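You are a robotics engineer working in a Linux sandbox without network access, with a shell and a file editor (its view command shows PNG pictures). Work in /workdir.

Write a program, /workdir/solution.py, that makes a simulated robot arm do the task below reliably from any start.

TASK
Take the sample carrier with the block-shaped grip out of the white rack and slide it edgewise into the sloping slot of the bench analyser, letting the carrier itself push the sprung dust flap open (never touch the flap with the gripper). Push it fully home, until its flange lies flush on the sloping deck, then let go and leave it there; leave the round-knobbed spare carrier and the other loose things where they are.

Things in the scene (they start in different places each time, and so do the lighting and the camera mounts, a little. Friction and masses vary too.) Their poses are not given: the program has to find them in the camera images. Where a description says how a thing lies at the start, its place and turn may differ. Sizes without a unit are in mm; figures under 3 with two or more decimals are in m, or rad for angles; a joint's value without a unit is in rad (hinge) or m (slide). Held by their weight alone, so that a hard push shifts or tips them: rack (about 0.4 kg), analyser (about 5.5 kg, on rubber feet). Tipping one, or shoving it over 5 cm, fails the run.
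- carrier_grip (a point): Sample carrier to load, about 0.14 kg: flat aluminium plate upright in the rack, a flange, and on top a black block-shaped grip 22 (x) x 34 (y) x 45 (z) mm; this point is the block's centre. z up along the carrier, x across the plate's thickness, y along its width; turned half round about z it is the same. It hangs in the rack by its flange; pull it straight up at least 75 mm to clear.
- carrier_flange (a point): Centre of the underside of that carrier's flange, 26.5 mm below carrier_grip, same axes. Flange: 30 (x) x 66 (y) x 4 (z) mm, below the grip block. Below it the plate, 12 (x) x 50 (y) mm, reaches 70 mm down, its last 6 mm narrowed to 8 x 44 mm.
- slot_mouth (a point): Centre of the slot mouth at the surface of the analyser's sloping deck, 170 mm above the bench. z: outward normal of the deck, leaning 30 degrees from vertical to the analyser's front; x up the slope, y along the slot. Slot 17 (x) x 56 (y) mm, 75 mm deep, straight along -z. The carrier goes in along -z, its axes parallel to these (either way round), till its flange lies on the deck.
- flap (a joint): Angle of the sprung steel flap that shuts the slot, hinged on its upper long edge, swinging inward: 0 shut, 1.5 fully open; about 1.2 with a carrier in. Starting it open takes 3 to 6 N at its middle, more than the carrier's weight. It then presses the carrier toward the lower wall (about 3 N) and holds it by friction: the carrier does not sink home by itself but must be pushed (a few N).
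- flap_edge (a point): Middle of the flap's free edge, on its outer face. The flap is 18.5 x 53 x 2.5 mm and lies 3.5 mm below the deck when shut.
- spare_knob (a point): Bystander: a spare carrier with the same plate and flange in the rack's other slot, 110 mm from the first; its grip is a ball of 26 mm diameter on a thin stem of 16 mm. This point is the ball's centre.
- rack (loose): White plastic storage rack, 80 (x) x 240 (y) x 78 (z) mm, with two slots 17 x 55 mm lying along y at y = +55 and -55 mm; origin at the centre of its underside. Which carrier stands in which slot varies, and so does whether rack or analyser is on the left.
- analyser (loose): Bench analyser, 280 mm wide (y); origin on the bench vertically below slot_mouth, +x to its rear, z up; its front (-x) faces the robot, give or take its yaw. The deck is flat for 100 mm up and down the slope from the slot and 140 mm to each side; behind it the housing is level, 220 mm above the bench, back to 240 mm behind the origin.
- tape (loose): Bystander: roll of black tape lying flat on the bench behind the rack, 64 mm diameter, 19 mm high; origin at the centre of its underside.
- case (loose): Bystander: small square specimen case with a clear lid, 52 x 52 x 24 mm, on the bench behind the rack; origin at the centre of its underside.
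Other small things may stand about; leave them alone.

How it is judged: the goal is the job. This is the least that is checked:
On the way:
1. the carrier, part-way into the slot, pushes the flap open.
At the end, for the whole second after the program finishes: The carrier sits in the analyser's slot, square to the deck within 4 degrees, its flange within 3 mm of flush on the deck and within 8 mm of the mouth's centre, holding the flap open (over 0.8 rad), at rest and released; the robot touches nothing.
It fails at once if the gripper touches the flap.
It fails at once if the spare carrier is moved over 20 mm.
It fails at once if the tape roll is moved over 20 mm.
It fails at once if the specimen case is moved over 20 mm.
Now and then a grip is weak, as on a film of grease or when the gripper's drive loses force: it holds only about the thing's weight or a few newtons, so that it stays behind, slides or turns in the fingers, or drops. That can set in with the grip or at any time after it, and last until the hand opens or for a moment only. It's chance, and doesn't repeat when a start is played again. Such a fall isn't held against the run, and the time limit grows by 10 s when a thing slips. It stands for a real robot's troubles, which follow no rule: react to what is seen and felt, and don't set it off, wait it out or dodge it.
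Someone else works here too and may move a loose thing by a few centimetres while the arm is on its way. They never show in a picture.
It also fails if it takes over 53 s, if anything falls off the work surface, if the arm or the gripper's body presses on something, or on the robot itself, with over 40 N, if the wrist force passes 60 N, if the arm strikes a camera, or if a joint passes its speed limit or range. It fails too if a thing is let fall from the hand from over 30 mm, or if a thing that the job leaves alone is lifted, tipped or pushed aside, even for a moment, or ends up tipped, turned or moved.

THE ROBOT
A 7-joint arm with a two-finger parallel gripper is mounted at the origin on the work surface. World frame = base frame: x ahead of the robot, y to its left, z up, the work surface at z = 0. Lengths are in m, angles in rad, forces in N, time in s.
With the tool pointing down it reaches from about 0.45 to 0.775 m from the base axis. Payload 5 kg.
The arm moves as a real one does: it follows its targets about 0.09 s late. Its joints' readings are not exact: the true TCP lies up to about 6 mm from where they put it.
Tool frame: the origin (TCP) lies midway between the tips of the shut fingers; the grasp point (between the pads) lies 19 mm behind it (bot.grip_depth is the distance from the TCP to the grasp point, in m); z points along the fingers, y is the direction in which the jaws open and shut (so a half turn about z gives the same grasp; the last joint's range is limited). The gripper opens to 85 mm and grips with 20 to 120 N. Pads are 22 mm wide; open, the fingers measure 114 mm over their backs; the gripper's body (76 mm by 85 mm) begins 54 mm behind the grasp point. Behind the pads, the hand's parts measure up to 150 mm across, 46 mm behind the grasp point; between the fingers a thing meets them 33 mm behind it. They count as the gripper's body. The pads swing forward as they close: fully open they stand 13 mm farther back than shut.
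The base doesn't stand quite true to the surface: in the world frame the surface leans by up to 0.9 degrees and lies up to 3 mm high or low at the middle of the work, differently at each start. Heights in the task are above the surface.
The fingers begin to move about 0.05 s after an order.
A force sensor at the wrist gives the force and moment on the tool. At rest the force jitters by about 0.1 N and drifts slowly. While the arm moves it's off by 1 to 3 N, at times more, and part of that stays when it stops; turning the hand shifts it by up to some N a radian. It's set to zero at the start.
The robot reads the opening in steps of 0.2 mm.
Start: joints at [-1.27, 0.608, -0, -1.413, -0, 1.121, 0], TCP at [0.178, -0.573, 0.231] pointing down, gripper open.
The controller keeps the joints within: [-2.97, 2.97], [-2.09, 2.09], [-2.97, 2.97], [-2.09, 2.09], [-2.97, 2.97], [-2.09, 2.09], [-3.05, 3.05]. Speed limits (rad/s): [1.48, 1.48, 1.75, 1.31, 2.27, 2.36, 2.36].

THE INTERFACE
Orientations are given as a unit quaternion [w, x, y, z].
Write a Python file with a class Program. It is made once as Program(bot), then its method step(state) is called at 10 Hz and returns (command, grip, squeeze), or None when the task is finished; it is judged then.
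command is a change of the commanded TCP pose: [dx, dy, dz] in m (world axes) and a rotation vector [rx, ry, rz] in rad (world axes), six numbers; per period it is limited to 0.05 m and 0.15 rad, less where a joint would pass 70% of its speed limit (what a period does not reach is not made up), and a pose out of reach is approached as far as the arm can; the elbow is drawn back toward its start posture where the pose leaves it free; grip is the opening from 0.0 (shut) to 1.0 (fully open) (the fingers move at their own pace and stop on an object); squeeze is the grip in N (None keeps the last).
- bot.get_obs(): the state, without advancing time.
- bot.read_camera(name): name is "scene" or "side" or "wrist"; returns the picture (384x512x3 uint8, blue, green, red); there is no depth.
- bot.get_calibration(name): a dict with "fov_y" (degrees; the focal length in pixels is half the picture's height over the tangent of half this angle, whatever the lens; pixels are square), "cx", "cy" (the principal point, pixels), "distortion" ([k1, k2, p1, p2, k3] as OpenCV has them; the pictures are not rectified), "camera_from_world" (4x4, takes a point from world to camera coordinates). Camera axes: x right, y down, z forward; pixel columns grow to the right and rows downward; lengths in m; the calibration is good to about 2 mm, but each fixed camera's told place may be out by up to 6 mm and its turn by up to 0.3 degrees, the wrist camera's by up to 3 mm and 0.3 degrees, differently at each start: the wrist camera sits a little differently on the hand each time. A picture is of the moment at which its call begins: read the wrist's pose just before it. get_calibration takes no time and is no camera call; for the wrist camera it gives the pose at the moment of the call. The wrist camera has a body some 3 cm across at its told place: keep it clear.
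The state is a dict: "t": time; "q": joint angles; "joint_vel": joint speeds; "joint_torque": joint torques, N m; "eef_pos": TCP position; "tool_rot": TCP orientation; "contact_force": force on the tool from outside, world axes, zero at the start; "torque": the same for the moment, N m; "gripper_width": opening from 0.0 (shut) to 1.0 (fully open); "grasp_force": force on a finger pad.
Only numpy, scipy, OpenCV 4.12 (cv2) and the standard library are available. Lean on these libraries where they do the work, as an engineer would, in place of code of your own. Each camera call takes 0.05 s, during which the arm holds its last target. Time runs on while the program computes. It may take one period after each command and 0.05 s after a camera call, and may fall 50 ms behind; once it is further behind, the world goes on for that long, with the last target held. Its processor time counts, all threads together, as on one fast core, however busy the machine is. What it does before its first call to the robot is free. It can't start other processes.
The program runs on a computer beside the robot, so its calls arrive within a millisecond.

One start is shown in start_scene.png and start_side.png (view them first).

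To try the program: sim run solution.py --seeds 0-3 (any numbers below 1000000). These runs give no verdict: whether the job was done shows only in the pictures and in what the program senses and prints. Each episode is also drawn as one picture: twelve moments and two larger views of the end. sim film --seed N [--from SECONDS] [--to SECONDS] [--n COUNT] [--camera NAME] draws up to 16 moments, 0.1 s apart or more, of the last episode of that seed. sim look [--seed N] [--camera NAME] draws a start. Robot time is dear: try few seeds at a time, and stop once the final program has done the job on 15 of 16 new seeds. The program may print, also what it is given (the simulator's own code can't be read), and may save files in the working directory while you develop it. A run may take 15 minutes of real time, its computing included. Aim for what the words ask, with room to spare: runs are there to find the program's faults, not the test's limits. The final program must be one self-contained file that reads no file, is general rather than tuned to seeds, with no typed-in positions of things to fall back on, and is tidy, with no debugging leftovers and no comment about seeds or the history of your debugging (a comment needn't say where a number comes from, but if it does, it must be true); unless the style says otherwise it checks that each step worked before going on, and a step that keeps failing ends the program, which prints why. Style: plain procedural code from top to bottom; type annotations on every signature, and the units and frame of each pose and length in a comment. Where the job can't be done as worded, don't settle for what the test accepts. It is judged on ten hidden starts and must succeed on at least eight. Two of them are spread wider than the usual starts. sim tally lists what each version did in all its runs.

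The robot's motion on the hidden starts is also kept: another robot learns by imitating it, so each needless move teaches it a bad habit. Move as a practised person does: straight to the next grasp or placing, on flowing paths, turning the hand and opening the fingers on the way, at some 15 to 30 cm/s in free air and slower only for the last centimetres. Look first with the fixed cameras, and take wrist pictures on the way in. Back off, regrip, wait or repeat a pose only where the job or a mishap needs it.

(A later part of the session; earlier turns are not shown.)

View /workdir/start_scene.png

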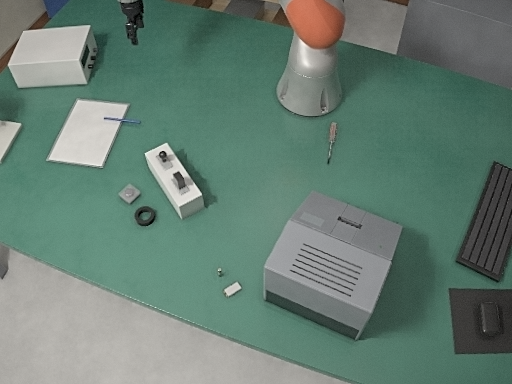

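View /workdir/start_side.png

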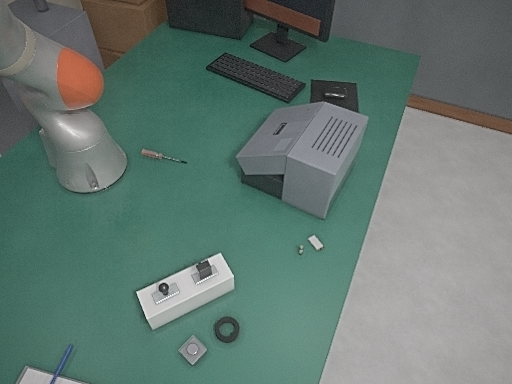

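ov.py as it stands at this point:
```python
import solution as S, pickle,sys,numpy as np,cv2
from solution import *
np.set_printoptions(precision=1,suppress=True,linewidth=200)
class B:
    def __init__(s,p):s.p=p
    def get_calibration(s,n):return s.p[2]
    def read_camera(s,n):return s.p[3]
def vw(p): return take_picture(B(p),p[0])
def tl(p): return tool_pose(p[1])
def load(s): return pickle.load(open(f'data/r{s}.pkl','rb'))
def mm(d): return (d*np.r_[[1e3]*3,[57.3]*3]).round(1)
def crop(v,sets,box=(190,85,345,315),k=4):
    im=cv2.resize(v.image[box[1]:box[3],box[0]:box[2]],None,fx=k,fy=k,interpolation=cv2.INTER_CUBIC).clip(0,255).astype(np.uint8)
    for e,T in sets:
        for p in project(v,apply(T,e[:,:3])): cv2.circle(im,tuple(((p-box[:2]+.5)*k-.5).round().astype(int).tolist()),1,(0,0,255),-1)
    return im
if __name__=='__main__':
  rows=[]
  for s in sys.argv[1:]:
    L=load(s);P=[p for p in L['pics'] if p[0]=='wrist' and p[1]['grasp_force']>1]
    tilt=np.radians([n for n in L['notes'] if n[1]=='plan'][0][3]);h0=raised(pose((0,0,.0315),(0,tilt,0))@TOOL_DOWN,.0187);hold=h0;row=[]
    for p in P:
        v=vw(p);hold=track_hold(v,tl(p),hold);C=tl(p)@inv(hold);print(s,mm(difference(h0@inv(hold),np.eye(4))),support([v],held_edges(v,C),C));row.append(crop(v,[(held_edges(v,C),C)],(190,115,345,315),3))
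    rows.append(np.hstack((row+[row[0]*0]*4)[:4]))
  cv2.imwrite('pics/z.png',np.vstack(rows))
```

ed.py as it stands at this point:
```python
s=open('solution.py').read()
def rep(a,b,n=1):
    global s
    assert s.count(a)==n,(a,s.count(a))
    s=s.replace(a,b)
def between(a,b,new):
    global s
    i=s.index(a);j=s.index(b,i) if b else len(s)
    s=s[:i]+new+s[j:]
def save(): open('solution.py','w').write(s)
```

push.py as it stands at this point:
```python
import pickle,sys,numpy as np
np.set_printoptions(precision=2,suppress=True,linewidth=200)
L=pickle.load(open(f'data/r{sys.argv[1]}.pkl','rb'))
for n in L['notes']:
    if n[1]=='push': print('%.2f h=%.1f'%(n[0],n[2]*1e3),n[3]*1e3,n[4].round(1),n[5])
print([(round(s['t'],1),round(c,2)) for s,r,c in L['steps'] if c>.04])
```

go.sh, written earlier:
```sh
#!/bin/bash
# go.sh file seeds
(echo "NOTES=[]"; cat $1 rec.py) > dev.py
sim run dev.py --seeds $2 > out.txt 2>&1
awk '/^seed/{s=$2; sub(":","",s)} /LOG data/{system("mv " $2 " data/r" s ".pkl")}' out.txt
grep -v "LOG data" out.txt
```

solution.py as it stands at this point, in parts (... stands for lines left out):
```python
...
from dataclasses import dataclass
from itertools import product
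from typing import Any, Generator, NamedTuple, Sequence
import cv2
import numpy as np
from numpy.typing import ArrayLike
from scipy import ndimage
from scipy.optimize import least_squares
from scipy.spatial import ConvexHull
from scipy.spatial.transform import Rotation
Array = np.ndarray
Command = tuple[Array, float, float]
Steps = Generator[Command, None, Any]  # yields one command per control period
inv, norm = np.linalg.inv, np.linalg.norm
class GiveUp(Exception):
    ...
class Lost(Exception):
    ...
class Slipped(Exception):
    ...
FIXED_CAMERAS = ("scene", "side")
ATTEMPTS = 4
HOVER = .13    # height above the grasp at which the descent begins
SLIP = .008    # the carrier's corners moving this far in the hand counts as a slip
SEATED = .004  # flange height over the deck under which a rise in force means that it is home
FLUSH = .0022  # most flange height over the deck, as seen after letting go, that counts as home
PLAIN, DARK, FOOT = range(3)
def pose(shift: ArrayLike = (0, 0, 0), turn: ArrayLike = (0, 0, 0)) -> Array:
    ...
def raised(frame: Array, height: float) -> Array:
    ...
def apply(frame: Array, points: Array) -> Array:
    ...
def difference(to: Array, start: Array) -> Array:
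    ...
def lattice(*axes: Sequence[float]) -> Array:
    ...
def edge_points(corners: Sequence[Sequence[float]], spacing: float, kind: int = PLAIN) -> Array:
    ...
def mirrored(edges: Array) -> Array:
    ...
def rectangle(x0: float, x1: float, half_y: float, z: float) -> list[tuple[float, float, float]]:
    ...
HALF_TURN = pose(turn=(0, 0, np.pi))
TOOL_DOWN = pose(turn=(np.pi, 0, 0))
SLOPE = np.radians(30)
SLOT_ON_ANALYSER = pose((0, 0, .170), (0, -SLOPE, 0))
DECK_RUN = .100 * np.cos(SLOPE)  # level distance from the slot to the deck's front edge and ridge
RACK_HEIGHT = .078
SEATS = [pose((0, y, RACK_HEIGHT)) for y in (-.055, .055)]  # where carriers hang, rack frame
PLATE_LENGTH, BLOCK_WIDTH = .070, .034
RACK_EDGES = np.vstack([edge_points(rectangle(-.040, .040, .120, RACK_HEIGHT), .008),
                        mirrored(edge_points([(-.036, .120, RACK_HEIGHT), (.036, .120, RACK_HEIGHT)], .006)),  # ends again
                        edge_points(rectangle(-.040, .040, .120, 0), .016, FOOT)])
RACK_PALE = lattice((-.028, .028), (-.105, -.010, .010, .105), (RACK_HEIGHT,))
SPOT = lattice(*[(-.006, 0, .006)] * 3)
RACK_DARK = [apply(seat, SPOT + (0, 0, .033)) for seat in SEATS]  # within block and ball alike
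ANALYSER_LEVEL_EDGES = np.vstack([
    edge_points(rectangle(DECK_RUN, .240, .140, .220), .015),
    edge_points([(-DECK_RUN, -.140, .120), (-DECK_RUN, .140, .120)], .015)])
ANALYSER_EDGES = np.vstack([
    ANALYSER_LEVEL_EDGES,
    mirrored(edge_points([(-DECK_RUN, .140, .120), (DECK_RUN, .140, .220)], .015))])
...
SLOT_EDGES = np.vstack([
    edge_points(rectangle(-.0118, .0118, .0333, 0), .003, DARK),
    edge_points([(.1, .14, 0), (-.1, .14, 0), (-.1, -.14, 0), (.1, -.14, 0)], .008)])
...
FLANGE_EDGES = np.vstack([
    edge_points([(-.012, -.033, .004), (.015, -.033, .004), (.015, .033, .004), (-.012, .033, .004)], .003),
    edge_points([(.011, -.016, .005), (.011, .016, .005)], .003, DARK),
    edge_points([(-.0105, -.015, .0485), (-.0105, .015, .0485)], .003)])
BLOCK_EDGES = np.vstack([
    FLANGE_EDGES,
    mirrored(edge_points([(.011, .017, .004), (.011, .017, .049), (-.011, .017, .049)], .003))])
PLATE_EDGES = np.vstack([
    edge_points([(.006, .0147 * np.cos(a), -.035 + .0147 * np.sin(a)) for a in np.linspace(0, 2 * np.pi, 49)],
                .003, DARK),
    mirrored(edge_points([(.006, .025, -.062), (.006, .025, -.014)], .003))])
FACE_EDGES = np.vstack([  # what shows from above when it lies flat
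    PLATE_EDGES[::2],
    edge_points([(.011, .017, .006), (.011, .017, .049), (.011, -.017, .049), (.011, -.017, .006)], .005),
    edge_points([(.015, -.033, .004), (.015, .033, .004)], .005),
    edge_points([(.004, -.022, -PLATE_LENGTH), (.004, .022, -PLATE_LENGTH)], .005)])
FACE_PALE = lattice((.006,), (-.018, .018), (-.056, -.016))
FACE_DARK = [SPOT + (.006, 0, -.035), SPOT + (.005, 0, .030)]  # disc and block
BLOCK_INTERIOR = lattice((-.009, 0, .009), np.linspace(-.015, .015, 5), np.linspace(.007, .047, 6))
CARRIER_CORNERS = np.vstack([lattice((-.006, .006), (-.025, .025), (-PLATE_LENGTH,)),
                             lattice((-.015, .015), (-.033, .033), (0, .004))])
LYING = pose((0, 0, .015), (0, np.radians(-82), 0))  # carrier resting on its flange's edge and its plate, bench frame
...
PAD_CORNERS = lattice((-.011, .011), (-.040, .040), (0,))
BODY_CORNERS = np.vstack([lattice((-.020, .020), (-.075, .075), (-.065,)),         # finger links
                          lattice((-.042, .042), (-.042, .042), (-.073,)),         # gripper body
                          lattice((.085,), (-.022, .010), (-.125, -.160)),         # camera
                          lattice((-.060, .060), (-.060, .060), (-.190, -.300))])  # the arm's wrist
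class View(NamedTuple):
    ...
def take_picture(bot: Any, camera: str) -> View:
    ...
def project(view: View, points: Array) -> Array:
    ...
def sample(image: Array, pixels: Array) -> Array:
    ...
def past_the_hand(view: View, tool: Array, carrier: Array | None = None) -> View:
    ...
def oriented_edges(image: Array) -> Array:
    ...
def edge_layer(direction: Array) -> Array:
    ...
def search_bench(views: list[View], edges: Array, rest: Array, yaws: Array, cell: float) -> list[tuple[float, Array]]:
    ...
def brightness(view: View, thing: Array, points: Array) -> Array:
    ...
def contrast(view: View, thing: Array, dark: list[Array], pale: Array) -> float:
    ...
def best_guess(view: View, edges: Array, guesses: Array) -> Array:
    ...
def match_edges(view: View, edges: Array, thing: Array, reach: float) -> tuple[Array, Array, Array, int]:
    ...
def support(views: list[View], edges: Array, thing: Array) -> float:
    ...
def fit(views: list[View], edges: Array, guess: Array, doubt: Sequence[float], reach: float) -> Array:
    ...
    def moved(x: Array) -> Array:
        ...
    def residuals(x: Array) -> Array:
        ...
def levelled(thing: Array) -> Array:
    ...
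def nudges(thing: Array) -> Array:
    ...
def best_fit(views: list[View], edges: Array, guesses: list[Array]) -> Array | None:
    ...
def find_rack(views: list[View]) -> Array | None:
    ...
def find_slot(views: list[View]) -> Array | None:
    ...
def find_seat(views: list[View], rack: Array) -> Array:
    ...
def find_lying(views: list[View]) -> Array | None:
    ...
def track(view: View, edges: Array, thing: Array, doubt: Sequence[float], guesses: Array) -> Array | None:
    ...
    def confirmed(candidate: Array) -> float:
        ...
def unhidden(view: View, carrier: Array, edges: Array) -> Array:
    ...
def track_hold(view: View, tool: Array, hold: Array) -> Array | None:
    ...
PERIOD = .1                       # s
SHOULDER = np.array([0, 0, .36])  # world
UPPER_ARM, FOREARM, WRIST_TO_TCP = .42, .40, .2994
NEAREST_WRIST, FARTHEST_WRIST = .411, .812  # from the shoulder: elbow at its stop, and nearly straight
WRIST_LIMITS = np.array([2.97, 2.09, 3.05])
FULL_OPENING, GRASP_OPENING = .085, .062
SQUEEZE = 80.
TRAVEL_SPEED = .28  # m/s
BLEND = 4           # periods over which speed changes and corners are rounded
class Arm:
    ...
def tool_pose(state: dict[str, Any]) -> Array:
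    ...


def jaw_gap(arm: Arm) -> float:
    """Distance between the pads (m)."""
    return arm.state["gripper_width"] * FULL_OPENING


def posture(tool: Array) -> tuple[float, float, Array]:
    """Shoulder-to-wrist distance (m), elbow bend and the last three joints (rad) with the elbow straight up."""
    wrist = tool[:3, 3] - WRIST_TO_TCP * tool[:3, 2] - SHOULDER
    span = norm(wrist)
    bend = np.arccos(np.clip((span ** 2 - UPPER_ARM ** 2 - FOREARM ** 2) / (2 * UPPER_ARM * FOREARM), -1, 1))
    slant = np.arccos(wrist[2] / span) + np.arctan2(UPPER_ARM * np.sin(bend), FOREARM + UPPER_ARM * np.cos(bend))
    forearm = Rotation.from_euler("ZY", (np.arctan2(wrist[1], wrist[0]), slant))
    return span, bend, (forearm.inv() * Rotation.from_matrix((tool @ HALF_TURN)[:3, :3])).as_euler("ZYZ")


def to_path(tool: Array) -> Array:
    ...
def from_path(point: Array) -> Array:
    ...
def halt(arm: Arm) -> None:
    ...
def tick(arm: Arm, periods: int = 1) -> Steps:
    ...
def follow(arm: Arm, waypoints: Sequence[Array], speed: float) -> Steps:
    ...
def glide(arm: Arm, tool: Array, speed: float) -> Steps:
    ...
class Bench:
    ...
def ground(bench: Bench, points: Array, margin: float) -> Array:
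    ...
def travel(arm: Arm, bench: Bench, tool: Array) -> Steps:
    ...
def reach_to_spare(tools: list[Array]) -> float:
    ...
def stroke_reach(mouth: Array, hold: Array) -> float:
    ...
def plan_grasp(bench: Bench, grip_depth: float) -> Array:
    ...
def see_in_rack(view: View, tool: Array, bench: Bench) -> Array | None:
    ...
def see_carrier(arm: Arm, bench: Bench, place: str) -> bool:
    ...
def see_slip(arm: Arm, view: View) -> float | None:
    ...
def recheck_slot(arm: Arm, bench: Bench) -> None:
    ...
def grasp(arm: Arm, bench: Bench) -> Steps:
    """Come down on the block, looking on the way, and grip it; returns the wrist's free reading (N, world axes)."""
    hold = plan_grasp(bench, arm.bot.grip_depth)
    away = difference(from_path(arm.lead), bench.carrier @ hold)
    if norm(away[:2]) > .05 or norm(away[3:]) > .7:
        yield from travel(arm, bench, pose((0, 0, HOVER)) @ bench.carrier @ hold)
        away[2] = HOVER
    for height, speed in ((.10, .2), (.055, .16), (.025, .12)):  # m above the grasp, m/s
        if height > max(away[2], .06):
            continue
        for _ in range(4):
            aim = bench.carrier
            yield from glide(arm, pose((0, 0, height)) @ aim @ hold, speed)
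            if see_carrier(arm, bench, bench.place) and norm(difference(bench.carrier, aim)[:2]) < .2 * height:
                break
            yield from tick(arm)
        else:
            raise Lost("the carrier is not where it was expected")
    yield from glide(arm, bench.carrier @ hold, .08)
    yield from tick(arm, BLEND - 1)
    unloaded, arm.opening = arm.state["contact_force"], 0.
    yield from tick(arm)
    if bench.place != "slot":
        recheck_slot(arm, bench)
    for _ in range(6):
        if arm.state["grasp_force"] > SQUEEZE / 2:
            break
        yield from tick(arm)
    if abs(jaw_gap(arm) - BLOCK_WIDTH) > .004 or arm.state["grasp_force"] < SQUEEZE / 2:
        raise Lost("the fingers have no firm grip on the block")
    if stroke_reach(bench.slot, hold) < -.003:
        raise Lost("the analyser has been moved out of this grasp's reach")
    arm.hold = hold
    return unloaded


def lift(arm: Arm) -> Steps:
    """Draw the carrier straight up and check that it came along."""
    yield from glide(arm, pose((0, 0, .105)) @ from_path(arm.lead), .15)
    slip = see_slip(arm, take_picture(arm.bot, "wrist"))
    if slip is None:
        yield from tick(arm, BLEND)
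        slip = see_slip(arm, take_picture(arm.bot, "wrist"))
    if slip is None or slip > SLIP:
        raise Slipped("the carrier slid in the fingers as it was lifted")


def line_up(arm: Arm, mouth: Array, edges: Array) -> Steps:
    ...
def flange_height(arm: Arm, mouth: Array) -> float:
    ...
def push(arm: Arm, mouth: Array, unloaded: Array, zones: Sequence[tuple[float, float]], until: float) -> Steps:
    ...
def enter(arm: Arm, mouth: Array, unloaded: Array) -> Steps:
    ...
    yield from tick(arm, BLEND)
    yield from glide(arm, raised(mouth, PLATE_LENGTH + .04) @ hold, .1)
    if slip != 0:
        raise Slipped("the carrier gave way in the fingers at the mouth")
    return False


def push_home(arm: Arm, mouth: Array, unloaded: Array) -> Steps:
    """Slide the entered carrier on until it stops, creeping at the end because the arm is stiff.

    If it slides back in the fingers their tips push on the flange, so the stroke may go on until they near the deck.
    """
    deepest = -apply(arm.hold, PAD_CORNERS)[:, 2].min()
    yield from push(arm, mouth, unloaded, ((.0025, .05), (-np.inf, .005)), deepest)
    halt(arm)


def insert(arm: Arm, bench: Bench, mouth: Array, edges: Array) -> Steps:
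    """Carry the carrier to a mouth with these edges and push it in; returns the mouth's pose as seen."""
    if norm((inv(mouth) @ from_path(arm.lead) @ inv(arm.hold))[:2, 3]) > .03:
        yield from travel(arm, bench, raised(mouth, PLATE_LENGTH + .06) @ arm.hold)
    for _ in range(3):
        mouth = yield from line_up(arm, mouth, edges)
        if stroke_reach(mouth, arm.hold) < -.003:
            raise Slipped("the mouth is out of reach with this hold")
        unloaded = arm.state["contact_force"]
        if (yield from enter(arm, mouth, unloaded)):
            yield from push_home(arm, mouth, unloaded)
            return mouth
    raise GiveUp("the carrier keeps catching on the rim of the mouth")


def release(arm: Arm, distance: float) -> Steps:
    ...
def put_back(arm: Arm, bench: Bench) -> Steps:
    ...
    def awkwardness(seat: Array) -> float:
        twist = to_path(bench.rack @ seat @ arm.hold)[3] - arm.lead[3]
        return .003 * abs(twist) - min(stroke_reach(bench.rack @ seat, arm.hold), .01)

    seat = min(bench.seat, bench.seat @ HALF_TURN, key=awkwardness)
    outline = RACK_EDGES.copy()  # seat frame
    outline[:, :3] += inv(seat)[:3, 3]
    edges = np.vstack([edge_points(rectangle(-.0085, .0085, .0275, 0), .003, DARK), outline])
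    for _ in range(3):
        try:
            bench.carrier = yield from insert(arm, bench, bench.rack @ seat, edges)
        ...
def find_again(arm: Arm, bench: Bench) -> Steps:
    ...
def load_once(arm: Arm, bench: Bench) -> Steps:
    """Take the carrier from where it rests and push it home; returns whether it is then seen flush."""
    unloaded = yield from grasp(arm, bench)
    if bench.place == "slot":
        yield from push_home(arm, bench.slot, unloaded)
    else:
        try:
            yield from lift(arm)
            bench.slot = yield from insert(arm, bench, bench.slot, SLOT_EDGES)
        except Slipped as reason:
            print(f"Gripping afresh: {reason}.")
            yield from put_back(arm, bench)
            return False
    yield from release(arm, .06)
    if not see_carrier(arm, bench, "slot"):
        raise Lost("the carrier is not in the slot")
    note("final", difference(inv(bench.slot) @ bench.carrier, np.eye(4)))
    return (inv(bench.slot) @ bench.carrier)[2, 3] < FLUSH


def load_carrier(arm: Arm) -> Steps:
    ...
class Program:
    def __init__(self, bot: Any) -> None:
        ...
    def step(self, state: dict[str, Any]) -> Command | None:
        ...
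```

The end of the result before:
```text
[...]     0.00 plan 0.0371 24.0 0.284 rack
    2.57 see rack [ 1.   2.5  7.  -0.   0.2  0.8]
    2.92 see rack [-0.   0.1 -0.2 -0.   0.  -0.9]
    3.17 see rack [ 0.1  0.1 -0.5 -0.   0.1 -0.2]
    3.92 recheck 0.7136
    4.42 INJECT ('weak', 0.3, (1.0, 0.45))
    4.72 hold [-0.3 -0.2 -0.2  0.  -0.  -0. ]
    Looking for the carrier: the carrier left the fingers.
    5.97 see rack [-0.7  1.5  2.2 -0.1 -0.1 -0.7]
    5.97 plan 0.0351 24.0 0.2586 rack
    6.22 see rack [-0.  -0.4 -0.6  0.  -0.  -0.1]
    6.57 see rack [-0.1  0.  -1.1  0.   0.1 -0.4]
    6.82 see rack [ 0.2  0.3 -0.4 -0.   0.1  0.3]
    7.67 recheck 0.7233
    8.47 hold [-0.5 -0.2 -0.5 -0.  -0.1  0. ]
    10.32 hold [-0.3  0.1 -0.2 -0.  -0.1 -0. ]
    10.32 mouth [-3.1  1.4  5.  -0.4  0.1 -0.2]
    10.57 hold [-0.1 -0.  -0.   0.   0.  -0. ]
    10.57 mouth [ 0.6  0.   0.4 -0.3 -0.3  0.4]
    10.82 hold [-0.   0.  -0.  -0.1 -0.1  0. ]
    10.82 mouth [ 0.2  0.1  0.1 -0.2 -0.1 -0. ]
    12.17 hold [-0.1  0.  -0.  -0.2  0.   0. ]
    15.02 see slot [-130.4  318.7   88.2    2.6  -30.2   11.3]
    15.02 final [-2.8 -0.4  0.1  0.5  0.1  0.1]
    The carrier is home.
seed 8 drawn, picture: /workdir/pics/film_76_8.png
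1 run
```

```bash
cd /workdir; python3 - <<'E'
from ov import *
cv2.imwrite('pics/m.png',np.vstack([np.hstack([p[3] for p in load(s)['pics'][-7:-4]]) for s in(1,5)]+[np.hstack([p[3] for p in load(s)['pics'][-3:]]) for s in(1,5)]))
for s in (1,5):
    print([(round(st['t'],1),round(st['grasp_force'],1)) for st,r,c in load(s)['steps'] if 6.6<st['t']<8.9])
E
```

View /workdir/pics/m.png

```text
[(6.7, 79.3), (6.8, 79.3), (6.9, 79.3), (7.0, 79.3), (7.1, 16.9), (7.2, 5.1), (7.3, 3.2), (7.4, 2.7), (7.5, 2.5), (7.6, 2.3), (7.7, 2.3), (7.8, 2.2), (7.9, 2.1), (8.0, 2.0), (8.1, 2.0), (8.2, 1.9), (8.3, 0.5), (8.4, 0.0), (8.5, 0.0), (8.6, 0.0), (8.7, 0.0), (8.8, 0.0), (8.9, 0.0)]
[(6.7, 79.3), (6.8, 17.6), (6.9, 8.5), (7.0, 5.8), (7.1, 0.8), (7.2, 0.0), (7.3, 0.0), (7.4, 0.0), (7.5, 0.0), (7.6, 0.0), (7.7, 0.0), (7.8, 0.0), (7.9, 0.0), (8.0, 0.0), (8.1, 0.0), (8.2, 0.0), (8.3, 0.0), (8.4, 0.0), (8.5, 0.0), (8.6, 0.0), (8.7, 0.0), (8.8, 0.0), (8.9, 0.0)]
```

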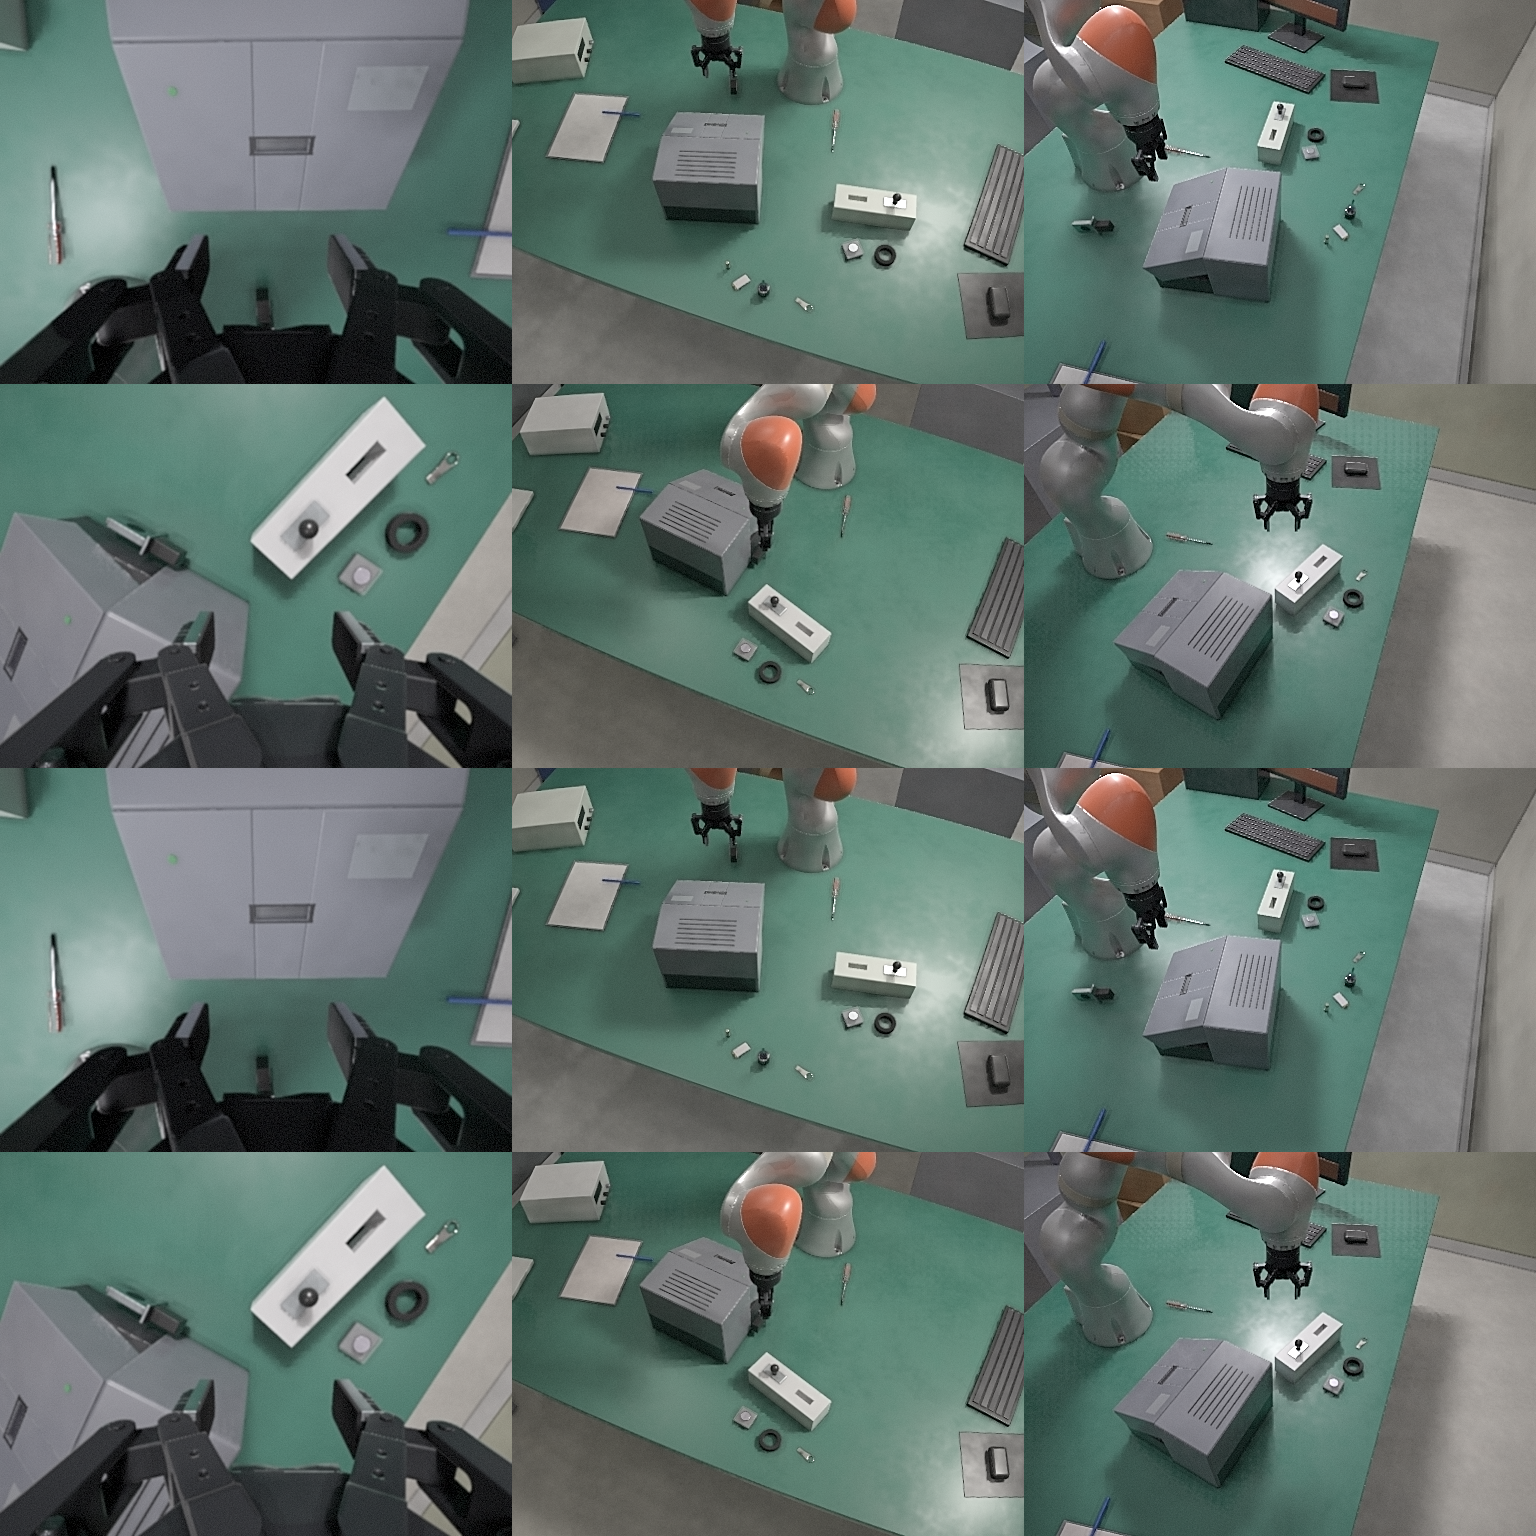

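```bash
cd /workdir; python3 - <<'E'
from ed import *
rep("def posture(",'''def gripping_firmly(arm: Arm) -> bool:
    return arm.state["grasp_force"] > SQUEEZE / 2


def posture(''')
rep('if arm.state["grasp_force"] > SQUEEZE / 2:','if gripping_firmly(arm):')
rep('or arm.state["grasp_force"] < SQUEEZE / 2:','or not gripping_firmly(arm):')
rep("""    if slip is None or slip > SLIP:
        raise Slipped("the carrier slid in the fingers as it was lifted")""","""    if slip is None or slip > SLIP or not gripping_firmly(arm):
        raise Slipped("the grip gave way as the carrier was lifted")""")
rep("def insert(arm: Arm, bench: Bench, mouth: Array, edges: Array) -> Steps:","def insert(arm: Arm, bench: Bench, mouth: Array, edges: Array, has_flap: bool) -> Steps:")
rep("""        unloaded = arm.state["contact_force"]
        if (yield""","""        if has_flap and not gripping_firmly(arm):
            raise Slipped("the grip is too weak to open the flap")
        unloaded = arm.state["contact_force"]
        if (yield""")
rep("bench.rack @ seat, edges)","bench.rack @ seat, edges, has_flap=False)")
rep("bench.slot, SLOT_EDGES)","bench.slot, SLOT_EDGES, has_flap=True)")
save()
E
cp solution.py d3.py; cat >> d3.py <<'E'
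_plan,_lift,_n=plan_grasp,lift,[]
def plan_grasp(b,g):
    h=_plan(b,g);_n.append(h)
    return h if len(_n)>1 else raised(pose((0,0,.0345),(0,0.02,0))@TOOL_DOWN,g)
_sr=stroke_reach
def lift(arm):
    global stroke_reach
    stroke_reach=_sr
    yield from _lift(arm)
    if len(_n)==1: arm.hold=_n[0]
_rc=recheck_slot
def recheck_slot(a,b):
    global stroke_reach
    _rc(a,b)
    if len(_n)==1: stroke_reach=lambda *a:1
E
./go.sh d3.py 3; ./go.sh solution.py 4,10,21,25 "('drop',1.55,())" | grep -vE "hold|mouth \[|recheck|drawn"
```

```text
seed 3: ran (25.71 s, 0.41 s of it while the program computed)
  peaks (forces smoothed over 0.04 s; joint_speed as a share of its limit): {'wrist_N': 20.69, 'joint_speed': 0.45}; upsets: ['analyser was moved 25 mm at 2.1 s']
  printed:
    0.00 plan 0.0367 32.0 -0.7772 rack
    4.18 see rack [-3.8 -2.3  3.8  0.  -0.1 -1.2]
    4.53 see rack [ 0.2  0.5 -0.4  0.  -0.1 -0.8]
    4.78 see rack [-0.2  0.1 -0.3  0.  -0.  -0. ]
    5.53 recheck 0.1019
    6.39 hold [-0.5 -1.  -0.6  0.1 -0.6  0.2]
    Gripping afresh: the grip gave way as the carrier was lifted.
    6.54 hold [ 0.  -0.1  0.1  0.1  0.   0.1]
    6.54 mouth None
    6.86 hold [-0.1 -0.  -0.2  0.  -0.1  0.1]
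    6.86 mouth [-0.3  0.2  0.3 -0.  -0.3  0. ]
    7.11 hold [-0.5  0.1 -1.  -0.  -0.2  0.1]
    7.11 mouth [-0.   0.  -0.1 -0.  -0.1  0. ]
    7.46 hold [ 0.2 -0.   0.3  0.   0.   0.1]
    7.46 mouth [ 0.1  0.  -0.   0.1 -0.  -0.1]
    8.81 hold [ 0.2 -0.   0.5  0.1  0.2  0.1]
    14.36 plan 0.038 38.0 -0.797 rack
    15.36 see rack [ 0.5  1.6 -0.4  0.1  0.7 -0.2]
    15.71 see rack [-0.6 -0.  -0.4 -0.   0.1  0.9]
    16.46 recheck 0.7718
    17.26 hold [ 0.8 -0.8  0.1  0.1 -1.6  0.1]
    19.31 hold [ 0.1  0.   0.1  0.1 -0.2  0.1]
    19.31 mouth [-8.6 -0.8  3.9  0.1 -0.7 -0.8]
    19.66 hold [0.1 0.1 0.1 0.1 0.2 0. ]
    19.66 mouth [ 0.   0.  -0.5  0.1 -0.2  0. ]
    20.01 hold [ 0.1 -0.1  0.1  0.1  0.  -0. ]
    20.01 mouth [ 0.2  0.1 -0.  -0.2  0.   0. ]
    21.36 hold [ 0.1 -0.   0.1  0.   0.1  0. ]
    24.21 see slot [  43.7 -436.8   87.8    3.7  -31.1   12.1]
    24.21 final [-3.7  0.3 -0.5 -0.1 -0.2 -0.1]
    The carrier is home.
seed 3 drawn, picture: /workdir/pics/film_77_3.png
1 run
seed 4: ran (20.97 s, 1.22 s of it while the program computed)
  peaks (forces smoothed over 0.04 s; joint_speed as a share of its limit): {'wrist_N': 9.95, 'joint_speed': 0.68}
  printed:
    0.00 plan 0.038 26.0 0.2687 rack
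    1.85 see rack [ 2.7  0.2  2.9 -0.   0.2 -0.2]
    2.20 see rack [-0.2 -0.  -0.1 -0.   0.  -0.3]
    2.55 see rack [ 0.5 -0.1  0.1 -0.1  0.   0. ]
    5.05 INJECT ('drop', 1.55, ())
    Looking for the carrier: the carrier left the fingers.
    7.15 plan 0.008 58.0 -2.3645 bench
    10.30 see bench [ 3.6  5.   1.2 -0.4 -0.5 -0.1]
    10.55 see bench [-0.   0.2  0.  -0.2 -0.4 -0. ]
    10.90 see bench [-0.6  0.2 -0.1 -0.1 -0.3 -0.1]
    19.47 see slot [ 127.5 -278.8  212.9  105.2   29.4   69. ]
    19.47 final [-3.6 -0.5 -2.2  0.2 -1.2  0.6]
    The carrier is home.
seed 10: ran (9.87 s, 1.18 s of it while the program computed)
  peaks (forces smoothed over 0.04 s; joint_speed as a share of its limit): {'wrist_N': 9.02, 'joint_speed': 0.37}
  printed:
    0.00 plan 0.038 26.0 0.4283 rack
    2.16 see rack [-2.  -7.7  3.5 -0.1  0.3 -0.4]
    2.51 see rack [-1.   0.2 -1.2 -0.   0.1  0.1]
    2.86 see rack [ 0.1 -0.  -0.4 -0.   0.1  0.2]
    5.36 INJECT ('drop', 1.55, ())
    Looking for the carrier: the carrier left the fingers.
    7.36 plan -0.012 30.0 -1.4508 bench
    Stopped: no grasp lets the arm reach both the carrier (bench) and the slot.
seed 21: ran (9.9 s, 1.05 s of it while the program computed)
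  peaks (forces smoothed over 0.04 s; joint_speed as a share of its limit): {'wrist_N': 9.37, 'joint_speed': 0.35}
  printed:
    0.00 plan 0.038 26.0 0.1829 rack
    2.33 see rack [ 4.1 -3.3  8.7 -0.1  0.2 -0.9]
    2.68 see rack [ 0.7  1.4  0.1  0.1 -0.1  1.1]
    2.93 see rack [ 0.3  0.2 -0.4  0.  -0.  -0. ]
    5.43 INJECT ('drop', 1.55, ())
    Looking for the carrier: the carrier left the fingers.
    7.43 see rack None
    Stopped: the carrier is not to be seen in the rack, in the slot or flat on the bench.
seed 25: ran (9.77 s, 1.23 s of it while the program computed)
  peaks (forces smoothed over 0.04 s; joint_speed as a share of its limit): {'wrist_N': 9.46, 'joint_speed': 0.36}
  printed:
    0.00 plan 0.038 26.0 0.2381 rack
    2.25 see rack [ 0.6 -6.1  4.5 -0.1  0.1  0.5]
    2.60 see rack [-0.6  0.6 -0.7  0.   0.  -2. ]
    2.85 see rack [ 0.8  0.   0.   0.  -0.   1.5]
    5.35 INJECT ('drop', 1.55, ())
    Looking for the carrier: the carrier left the fingers.
    6.55 see slot None
    7.20 plan -0.072 62.0 -0.2486 bench
    Stopped: no grasp lets the arm reach both the carrier (bench) and the slot.
4 run
```

View /workdir/pics/film_78_4.png

```bash
cd /workdir; python3 - <<'E'
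from ov import *
cv2.imwrite('pics/m.png',np.vstack([np.hstack([p[3] for p in load(s)['pics'][-3:]]) for s in(10,21,25)]))
L=load(3)
print([(round(s['t'],1),round(s['grasp_force'])) for s,r,c in L['steps'] if 5.4<s['t']<15.5])
for n in L['notes']:
    if n[1]=='push' and 10<n[0]<14.5: print('%.2f h=%.1f'%(n[0],n[2]*1e3),n[3]*1e3,n[4].round(1))
E
```

View /workdir/pics/m.png

```text
The path /workdir/pics/film_78_4.png does not exist. Please provide a valid path.
```

```text
[(5.4, 0), (5.5, 0), (5.8, 79), (5.9, 79), (6.0, 27), (6.1, 22), (6.2, 22), (6.3, 22), (6.4, 22), (6.5, 22), (6.8, 22), (6.9, 22), (7.0, 22), (7.1, 22), (7.3, 22), (7.4, 22), (7.5, 22), (7.6, 22), (7.7, 22), (7.8, 22), (7.9, 22), (8.0, 22), (8.1, 22), (8.2, 22), (8.3, 22), (8.4, 22), (8.5, 22), (8.6, 22), (8.7, 22), (8.8, 22), (9.0, 22), (9.1, 22), (9.2, 22), (9.3, 22), (9.4, 22), (9.5, 22), (9.6, 22), (9.7, 22), (9.8, 22), (9.9, 22), (10.0, 22), (10.1, 22), (10.2, 22), (10.3, 22), (10.4, 22), (10.5, 22), (10.6, 22), (10.7, 22), (10.8, 22), (10.9, 22), (11.0, 22), (11.1, 22), (11.2, 22), (11.3, 22), (11.4, 22), (11.5, 22), (11.6, 22), (11.7, 22), (11.8, 22), (11.9, 22), (12.0, 22), (12.1, 22), (12.2, 22), (12.3, 22), (12.4, 22), (12.5, 22), (12.6, 22), (12.7, 22), (12.8, 22), (12.9, 22), (13.0, 22), (13.1, 22), (13.2, 22), (13.3, 22), (13.4, 22), (13.5, 22), (13.6, 22), (13.7, 23), (13.8, 0), (13.9, 0), (14.0, 0), (14.1, 0), (14.2, 0), (14.3, 0), (14.4, 0), (14.5, 0), (14.6, 0), (14.7, 0), (14.8, 0), (14.9, 0), (15.0, 0), (15.1, 0), (15.2, 0), (15.3, 0), (15.4, 0)]
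10.06 h=10.1 [ 0.  -0.   2.5] [ 0.   0.4 -0.1]
10.16 h=6.4 [ 0. -0.  2.] [ 0.5 -0.1  0. ]
10.26 h=3.8 [ 0.  -0.   1.5] [ 0.5 -0.8  0.2]
10.36 h=2.3 [ 0. -0.  1.] [ 0.2 -0.5 -0. ]
10.46 h=1.6 [ 0.  -0.   0.5] [-0.4 -0.3  0.2]
10.56 h=1.1 [ 0. -0.  0.] [-0.   0.3  0.2]
10.66 h=0.6 [ 0.  -0.  -0.5] [ 0.1 -0.1  0.2]
10.76 h=0.1 [ 0. -0. -1.] [ 0.2  0.  -0.2]
10.86 h=-0.4 [ 0.  -0.  -1.5] [-0.2 -0.4  3.2]
10.96 h=-0.8 [ 0. -0. -2.] [-0.2 -0.7  4.1]
11.06 h=-1.3 [ 0.  -0.  -2.5] [-0.1 -0.7  4.1]
11.16 h=-1.8 [ 0. -0. -3.] [ 0.4 -0.7  3.7]
11.26 h=-2.3 [ 0.  -0.  -3.5] [ 0.3 -0.8  3.7]
11.36 h=-2.8 [ 0. -0. -4.] [ 0.2 -0.7  3.6]
11.46 h=-3.3 [ 0.  -0.  -4.5] [ 0.2 -0.9  3.4]
11.56 h=-3.8 [ 0. -0. -5.] [ 0.2 -0.8  3.4]
11.66 h=-4.3 [ 0.  -0.  -5.5] [ 0.2 -0.7  3.9]
11.76 h=-4.8 [ 0. -0. -6.] [ 0.1 -0.7  3.5]
11.86 h=-5.3 [ 0.  -0.  -6.5] [ 0.3 -0.8  3.4]
11.96 h=-5.8 [ 0. -0. -7.] [ 0.3 -0.3  3.5]
12.06 h=-6.3 [ 0.  -0.  -7.5] [ 0.2 -0.7  3.8]
12.16 h=-6.8 [ 0. -0. -8.] [ 0.3 -0.7  3.4]
12.26 h=-7.3 [ 0.  -0.  -8.5] [ 0.6 -0.5  4. ]
12.36 h=-7.8 [ 0. -0. -9.] [ 0.6 -0.5  3.7]
12.46 h=-8.3 [ 0.  -0.  -9.5] [ 0.3 -0.9  3.6]
12.56 h=-8.8 [  0.  -0. -10.] [ 0.3 -0.5  3.8]
12.66 h=-9.3 [  0.   -0.  -10.5] [ 0.4 -0.5  3.4]
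12.76 h=-9.8 [  0.  -0. -11.] [-0.1 -0.6  3.7]
12.86 h=-10.3 [  0.   -0.  -11.5] [ 0.1 -0.5  3.6]
12.96 h=-10.8 [  0.  -0. -12.] [ 0.4 -0.5  3.7]
13.06 h=-11.3 [  0.   -0.  -12.5] [ 0.1 -0.5  3.3]
13.16 h=-11.8 [  0.  -0. -13.] [ 0.1 -0.5  3.4]
13.26 h=-12.3 [  0.   -0.  -13.5] [ 0.  -0.8  3.2]
13.36 h=-12.8 [  0.  -0. -14.] [ 0.3 -0.5  3.6]
13.46 h=-13.3 [  0.   -0.  -14.5] [ 0.5 -0.4  3.6]
13.56 h=-13.8 [  0.  -0. -15.] [ 0.2 -0.4  3.1]
13.66 h=-14.3 [  0.   -0.  -15.5] [ 0.3 -1.5  8.5]
```

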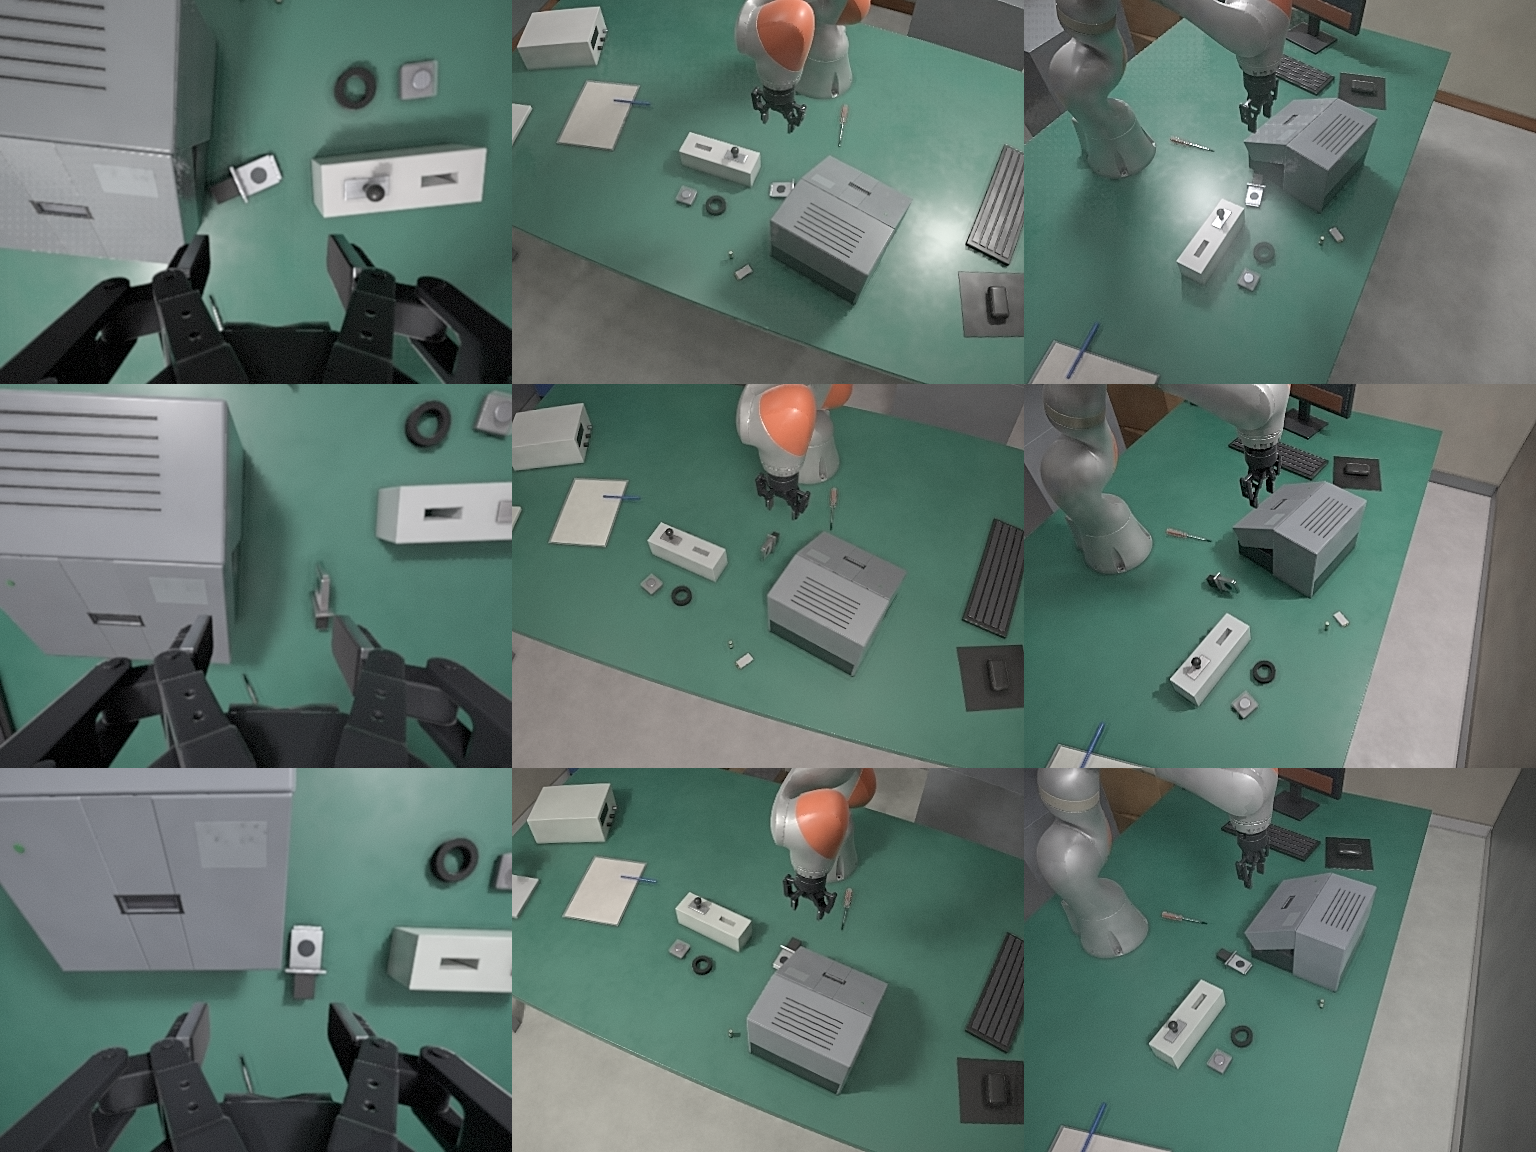

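```bash
cd /workdir; python3 - <<'E'
from ed import *
between("def push_home","def insert",'''def push_home(arm: Arm, mouth: Array, unloaded: Array, has_flap: bool) -> Steps:
    """Slide the entered carrier on until it stops, creeping at the end because the arm is stiff.

    If the flap's drag slides it back in the fingers, their tips push on the flange, so the stroke
    may then go on until they near the deck.
    """
    deepest = -apply(arm.hold, PAD_CORNERS)[:, 2].min() if has_flap else -.003  # flange height, m
    yield from push(arm, mouth, unloaded, ((.0025, .05), (-np.inf, .005)), deepest)
    halt(arm)


''')
rep("push_home(arm, mouth, unloaded)","push_home(arm, mouth, unloaded, has_flap)")
rep("push_home(arm, bench.slot, unloaded)","push_home(arm, bench.slot, unloaded, has_flap=True)")
save()
E
F='grep -vE recheck|drawn|see.rack|1.run'
(cat solution.py; sed -n '/^_plan,_lift/,$p' d3.py) > d4.py; ./go.sh d4.py 3 | $F
mk(){ cp solution.py d5.py; cat >> d5.py <<E
def plan_grasp(b,g):
    if $2: b.carrier=b.carrier@HALF_TURN
    h=raised(pose((0,0,.0315),(0,np.radians($1),0))@TOOL_DOWN,g);note('plan',reach_to_spare([b.carrier@h]),stroke_reach(b.slot,h),posture(b.carrier@h)[2][2]);return h
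E
}
mk 4 0; ./go.sh d5.py 125 | $F;  mk 34 1; ./go.sh d5.py 123,120 | grep -vE "drawn|hold|mouth \["; python3 - <<'E'
from ov import *
np.set_printoptions(precision=2)
for k in(123,120):
  for s,r,c in load(k)['steps'][20:70:4]: print('%.1f'%s['t'],s['q'],None if r is None else mm(r[0]))
E
```

```text
seed 3: ran (26.67 s, 0.47 s of it while the program computed)
  peaks (forces smoothed over 0.04 s; joint_speed as a share of its limit): {'wrist_N': 22.49, 'joint_speed': 0.44}; upsets: ['analyser was moved 25 mm at 2.1 s']
  printed:
    0.00 plan 0.0367 32.0 -0.7772 rack
    6.40 hold [-0.6 -0.8 -0.7  0.1 -0.6  0.2]
    8.45 hold [-18.1  -0.7   1.6  -0.1  30.4   0.1]
    8.45 mouth [-9.1 -0.3  3.4  0.3 -0.7 -0.8]
    Gripping afresh: the carrier has turned in the fingers.
    10.52 hold [-0.1  0.3 -0.   0.   0.1 -0. ]
    10.52 mouth [-0.1 -0.   1.2  0.2 -0.2  0. ]
    10.87 hold [-0. -0.  0.  0. -0.  0.]
    10.87 mouth [-0.2 -0.  -0.6 -0.  -0.2 -0. ]
    11.22 hold [-0.3 -0.1 -0.6  0.1 -0.3  0.2]
    11.22 mouth [ 0.   0.1 -0.2  0.  -0.  -0. ]
    12.57 hold [ 0.  -0.2  0.1  0.1  0.   0.2]
    15.32 plan 0.038 38.0 -0.7942 rack
    18.22 hold [ 0.3 -0.8 -0.  -0.  -1.5 -0. ]
    20.27 hold [-0.2  0.   0.1  0.1 -0.3  0.1]
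    20.27 mouth [-8.7 -0.8  3.8  0.1 -0.8 -0.8]
    20.62 hold [0.2 0.1 0.2 0.1 0.2 0. ]
    20.62 mouth [-0.   0.  -0.6  0.1 -0.2  0.1]
    20.97 hold [ 0.1 -0.1  0.   0.1  0.1  0. ]
    20.97 mouth [ 0.3  0.  -0.  -0.1  0.2 -0. ]
    22.32 hold [ 0.2 -0.1  0.2 -0.   0.1  0. ]
    25.17 see slot [  53.6 -433.7   87.8    4.2  -31.1   13.2]
    25.17 final [-3.1  0.3 -0.2 -0.1 -0.3 -0.2]
    The carrier is home.
seed 125: stopped at 9.20 s: the force at the wrist passed 60 N (9.2 s, 0.25 s of it while the program computed)
  peaks (forces smoothed over 0.04 s; joint_speed as a share of its limit): {'wrist_N': 62.76, 'joint_speed': 0.6}; upsets: ['analyser was moved 32 mm at 8.5 s']
  printed:
    0.00 plan 0.103 0.1322 -0.9406
    4.80 hold [ 0.3 -2.   0.2 -0.2 -0.5 -0.1]
    6.95 hold [-0.6 -0.  -0.7 -0.  -0.4 -0.1]
    6.95 mouth [ 2.7 -0.7  0.7  0.1 -0.  -0.7]
    7.30 hold [ 0.   0.   0.  -0.  -0.  -0.1]
    7.30 mouth [-0.2 -0.5 -0.2  0.1  0.1  0.1]
    7.55 hold [ 0.1 -0.   0.1 -0.   0.  -0.1]
    7.55 mouth [ 0.1  0.   0.2 -0.   0.2  0.2]
    8.90 hold [-0.1  0.  -0.2 -0.  -0.  -0.1]
seed 123: ran (15.53 s, 0.28 s of it while the program computed)
  peaks (forces smoothed over 0.04 s; joint_speed as a share of its limit): {'wrist_N': 13.12, 'joint_speed': 0.53}; upsets: ['analyser was moved 18 mm at 1.8 s']
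  printed:
    0.00 plan -0.0008 0.0815 -3.058
    3.83 see rack [ 2.   4.1  4.   0.   0.1 -0.4]
    4.17 see rack [ 0.1 -0.   0.   0.   0.   0.1]
    4.42 see rack [-0.4  0.  -0.3 -0.1  0.  -0. ]
    5.28 recheck 0.3981
    14.03 see slot [138.4 369.6  90.1  41.3  -7.2 153.4]
    14.03 final [-3.2  0.3 -0.3 -0.   0.1 -0.3]
    The carrier is home.
seed 120: ran (31.32 s, 0.23 s of it while the program computed)
  peaks (forces smoothed over 0.04 s; joint_speed as a share of its limit): {'wrist_N': 11.25, 'joint_speed': 0.7}
  printed:
    0.00 plan 0.0393 0.069 0.5472
    3.02 see rack [ 2.4 -5.3  4.   0.   0.3 -1.2]
    9.07 see rack [ 0.4  1.2 -0.8 -0.  -0.1  1.8]
    15.03 see rack [-1.   0.1  0.4 -0.   0.1 -2.3]
    21.48 recheck 0.568
    29.82 see slot [ 256.8 -268.1   89.2  -39.    -9.9 -145.4]
    29.82 final [-2.1  0.2  0.6  0.2 -0.4  0.1]
    The carrier is home.
2 run
2.3 [-0.5   0.75  0.28 -1.2  -0.53  1.28 -1.31] [14.6 24.   0.6 -1.   0.2  7.6]
2.7 [-0.34  0.7   0.3  -1.31 -0.63  1.12 -1.57] [10.4 26.1  0.4 -0.9 -0.3  7.4]
3.1 [-0.22  0.64  0.32 -1.45 -0.71  0.92 -1.82] [ 5.9 27.3 -2.1 -0.6 -0.7  7.3]
3.5 [-0.15  0.6   0.36 -1.57 -0.76  0.67 -2.1 ] [ 1.4 27.9 -2.2 -0.2 -0.9  7.1]
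4.0 [-0.14  0.61  0.45 -1.65 -0.75  0.44 -2.44] [ -0.8   9.  -12.8   0.   -0.3   2.4]
4.4 [-0.05  0.68  0.33 -1.69 -0.75  0.27 -2.49] [ -0.2  -0.6 -13.3  -0.   -0.   -0. ]
4.9 [ 0.07  0.74  0.16 -1.7  -0.71  0.15 -2.48] [ 0.1 -0.  -6.2  0.   0.  -0. ]
5.3 [ 0.12  0.77  0.09 -1.7  -0.63  0.09 -2.54] [0. 0. 0. 0. 0. 0.]
5.8 [ 0.11  0.75  0.1  -1.7  -0.55  0.12 -2.62] [ 0.  0. 15.  0.  0.  0.]
6.2 [ 0.05  0.65  0.19 -1.69 -0.47  0.24 -2.73] [-0.6 -4.7 12.9 -0.   0.3 -2.1]
6.6 [ 0.19  0.58  0.01 -1.65 -0.38  0.41 -2.54] [ -3.7 -18.    6.5   0.3   1.2  -8.3]
7.0 [ 0.35  0.6  -0.24 -1.51 -0.31  0.75 -2.11] [ -5.5 -17.    6.5   0.9   0.8  -8.3]
7.4 [ 0.32  0.66 -0.35 -1.32 -0.18  1.08 -1.77] [ -7.1 -15.8   6.5   1.2   0.2  -8.3]
2.3 [-0.85  0.62 -0.02 -1.49  0.48  0.94  1.69] [14.6 15.1 -0.4  0.3 -1.3 -5. ]
2.7 [-0.68  0.53 -0.02 -1.68  0.56  0.61  2.07] [12.6 17.2 -0.4 -0.2 -1.3 -5. ]
3.2 [-0.35  0.49 -0.17 -1.81  0.5   0.31  2.58] [ 2.9  4.9 -7.9 -0.1 -0.3  1.2]
3.6 [-0.58  0.54  0.1  -1.81  0.51  0.27  2.36] [ 0.1  0.  -0.8 -0.  -0.2  8. ]
4.0 [-0.93  0.67  0.42 -1.66  0.43  0.54  1.85] [-0.1  0.3 -1.   0.  -0.   7. ]
4.4 [-0.98  0.83  0.49 -1.4   0.29  0.91  1.52] [-0.   0.1 -0.8  0.  -0.   6.7]
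4.8 [-0.91  1.    0.5  -1.09  0.16  1.29  1.24] [-0.   0.1 -0.7  0.  -0.   6. ]
5.2 [-0.79  1.15  0.48 -0.77  0.05  1.63  0.97] [ 0.   0.1 -0.6  0.   0.   5.4]
5.6 [-0.65  1.29  0.43 -0.45 -0.05  1.91  0.68] [-0.   0.1 -0.4  0.   0.   3.9]
6.0 [-0.54  1.4   0.33 -0.22 -0.09  2.09  0.43] [ 1.6 -1.  -0.1  0.   0.   5.2]
6.4 [-0.43  1.38  0.05 -0.25 -0.03  2.09  0.03] [ 4.9 -2.2  0.3  0.   0.2  7. ]
6.8 [-0.33  1.38 -0.09 -0.24 -0.12  2.06 -0.38] [ 0.3 -0.1 -0.3 -0.   0.1  3.8]
7.2 [-0.26  1.26 -0.12 -0.5  -0.22  1.87 -0.62] [-0.   0.1 -0.6 -0.   0.   5.2]
```

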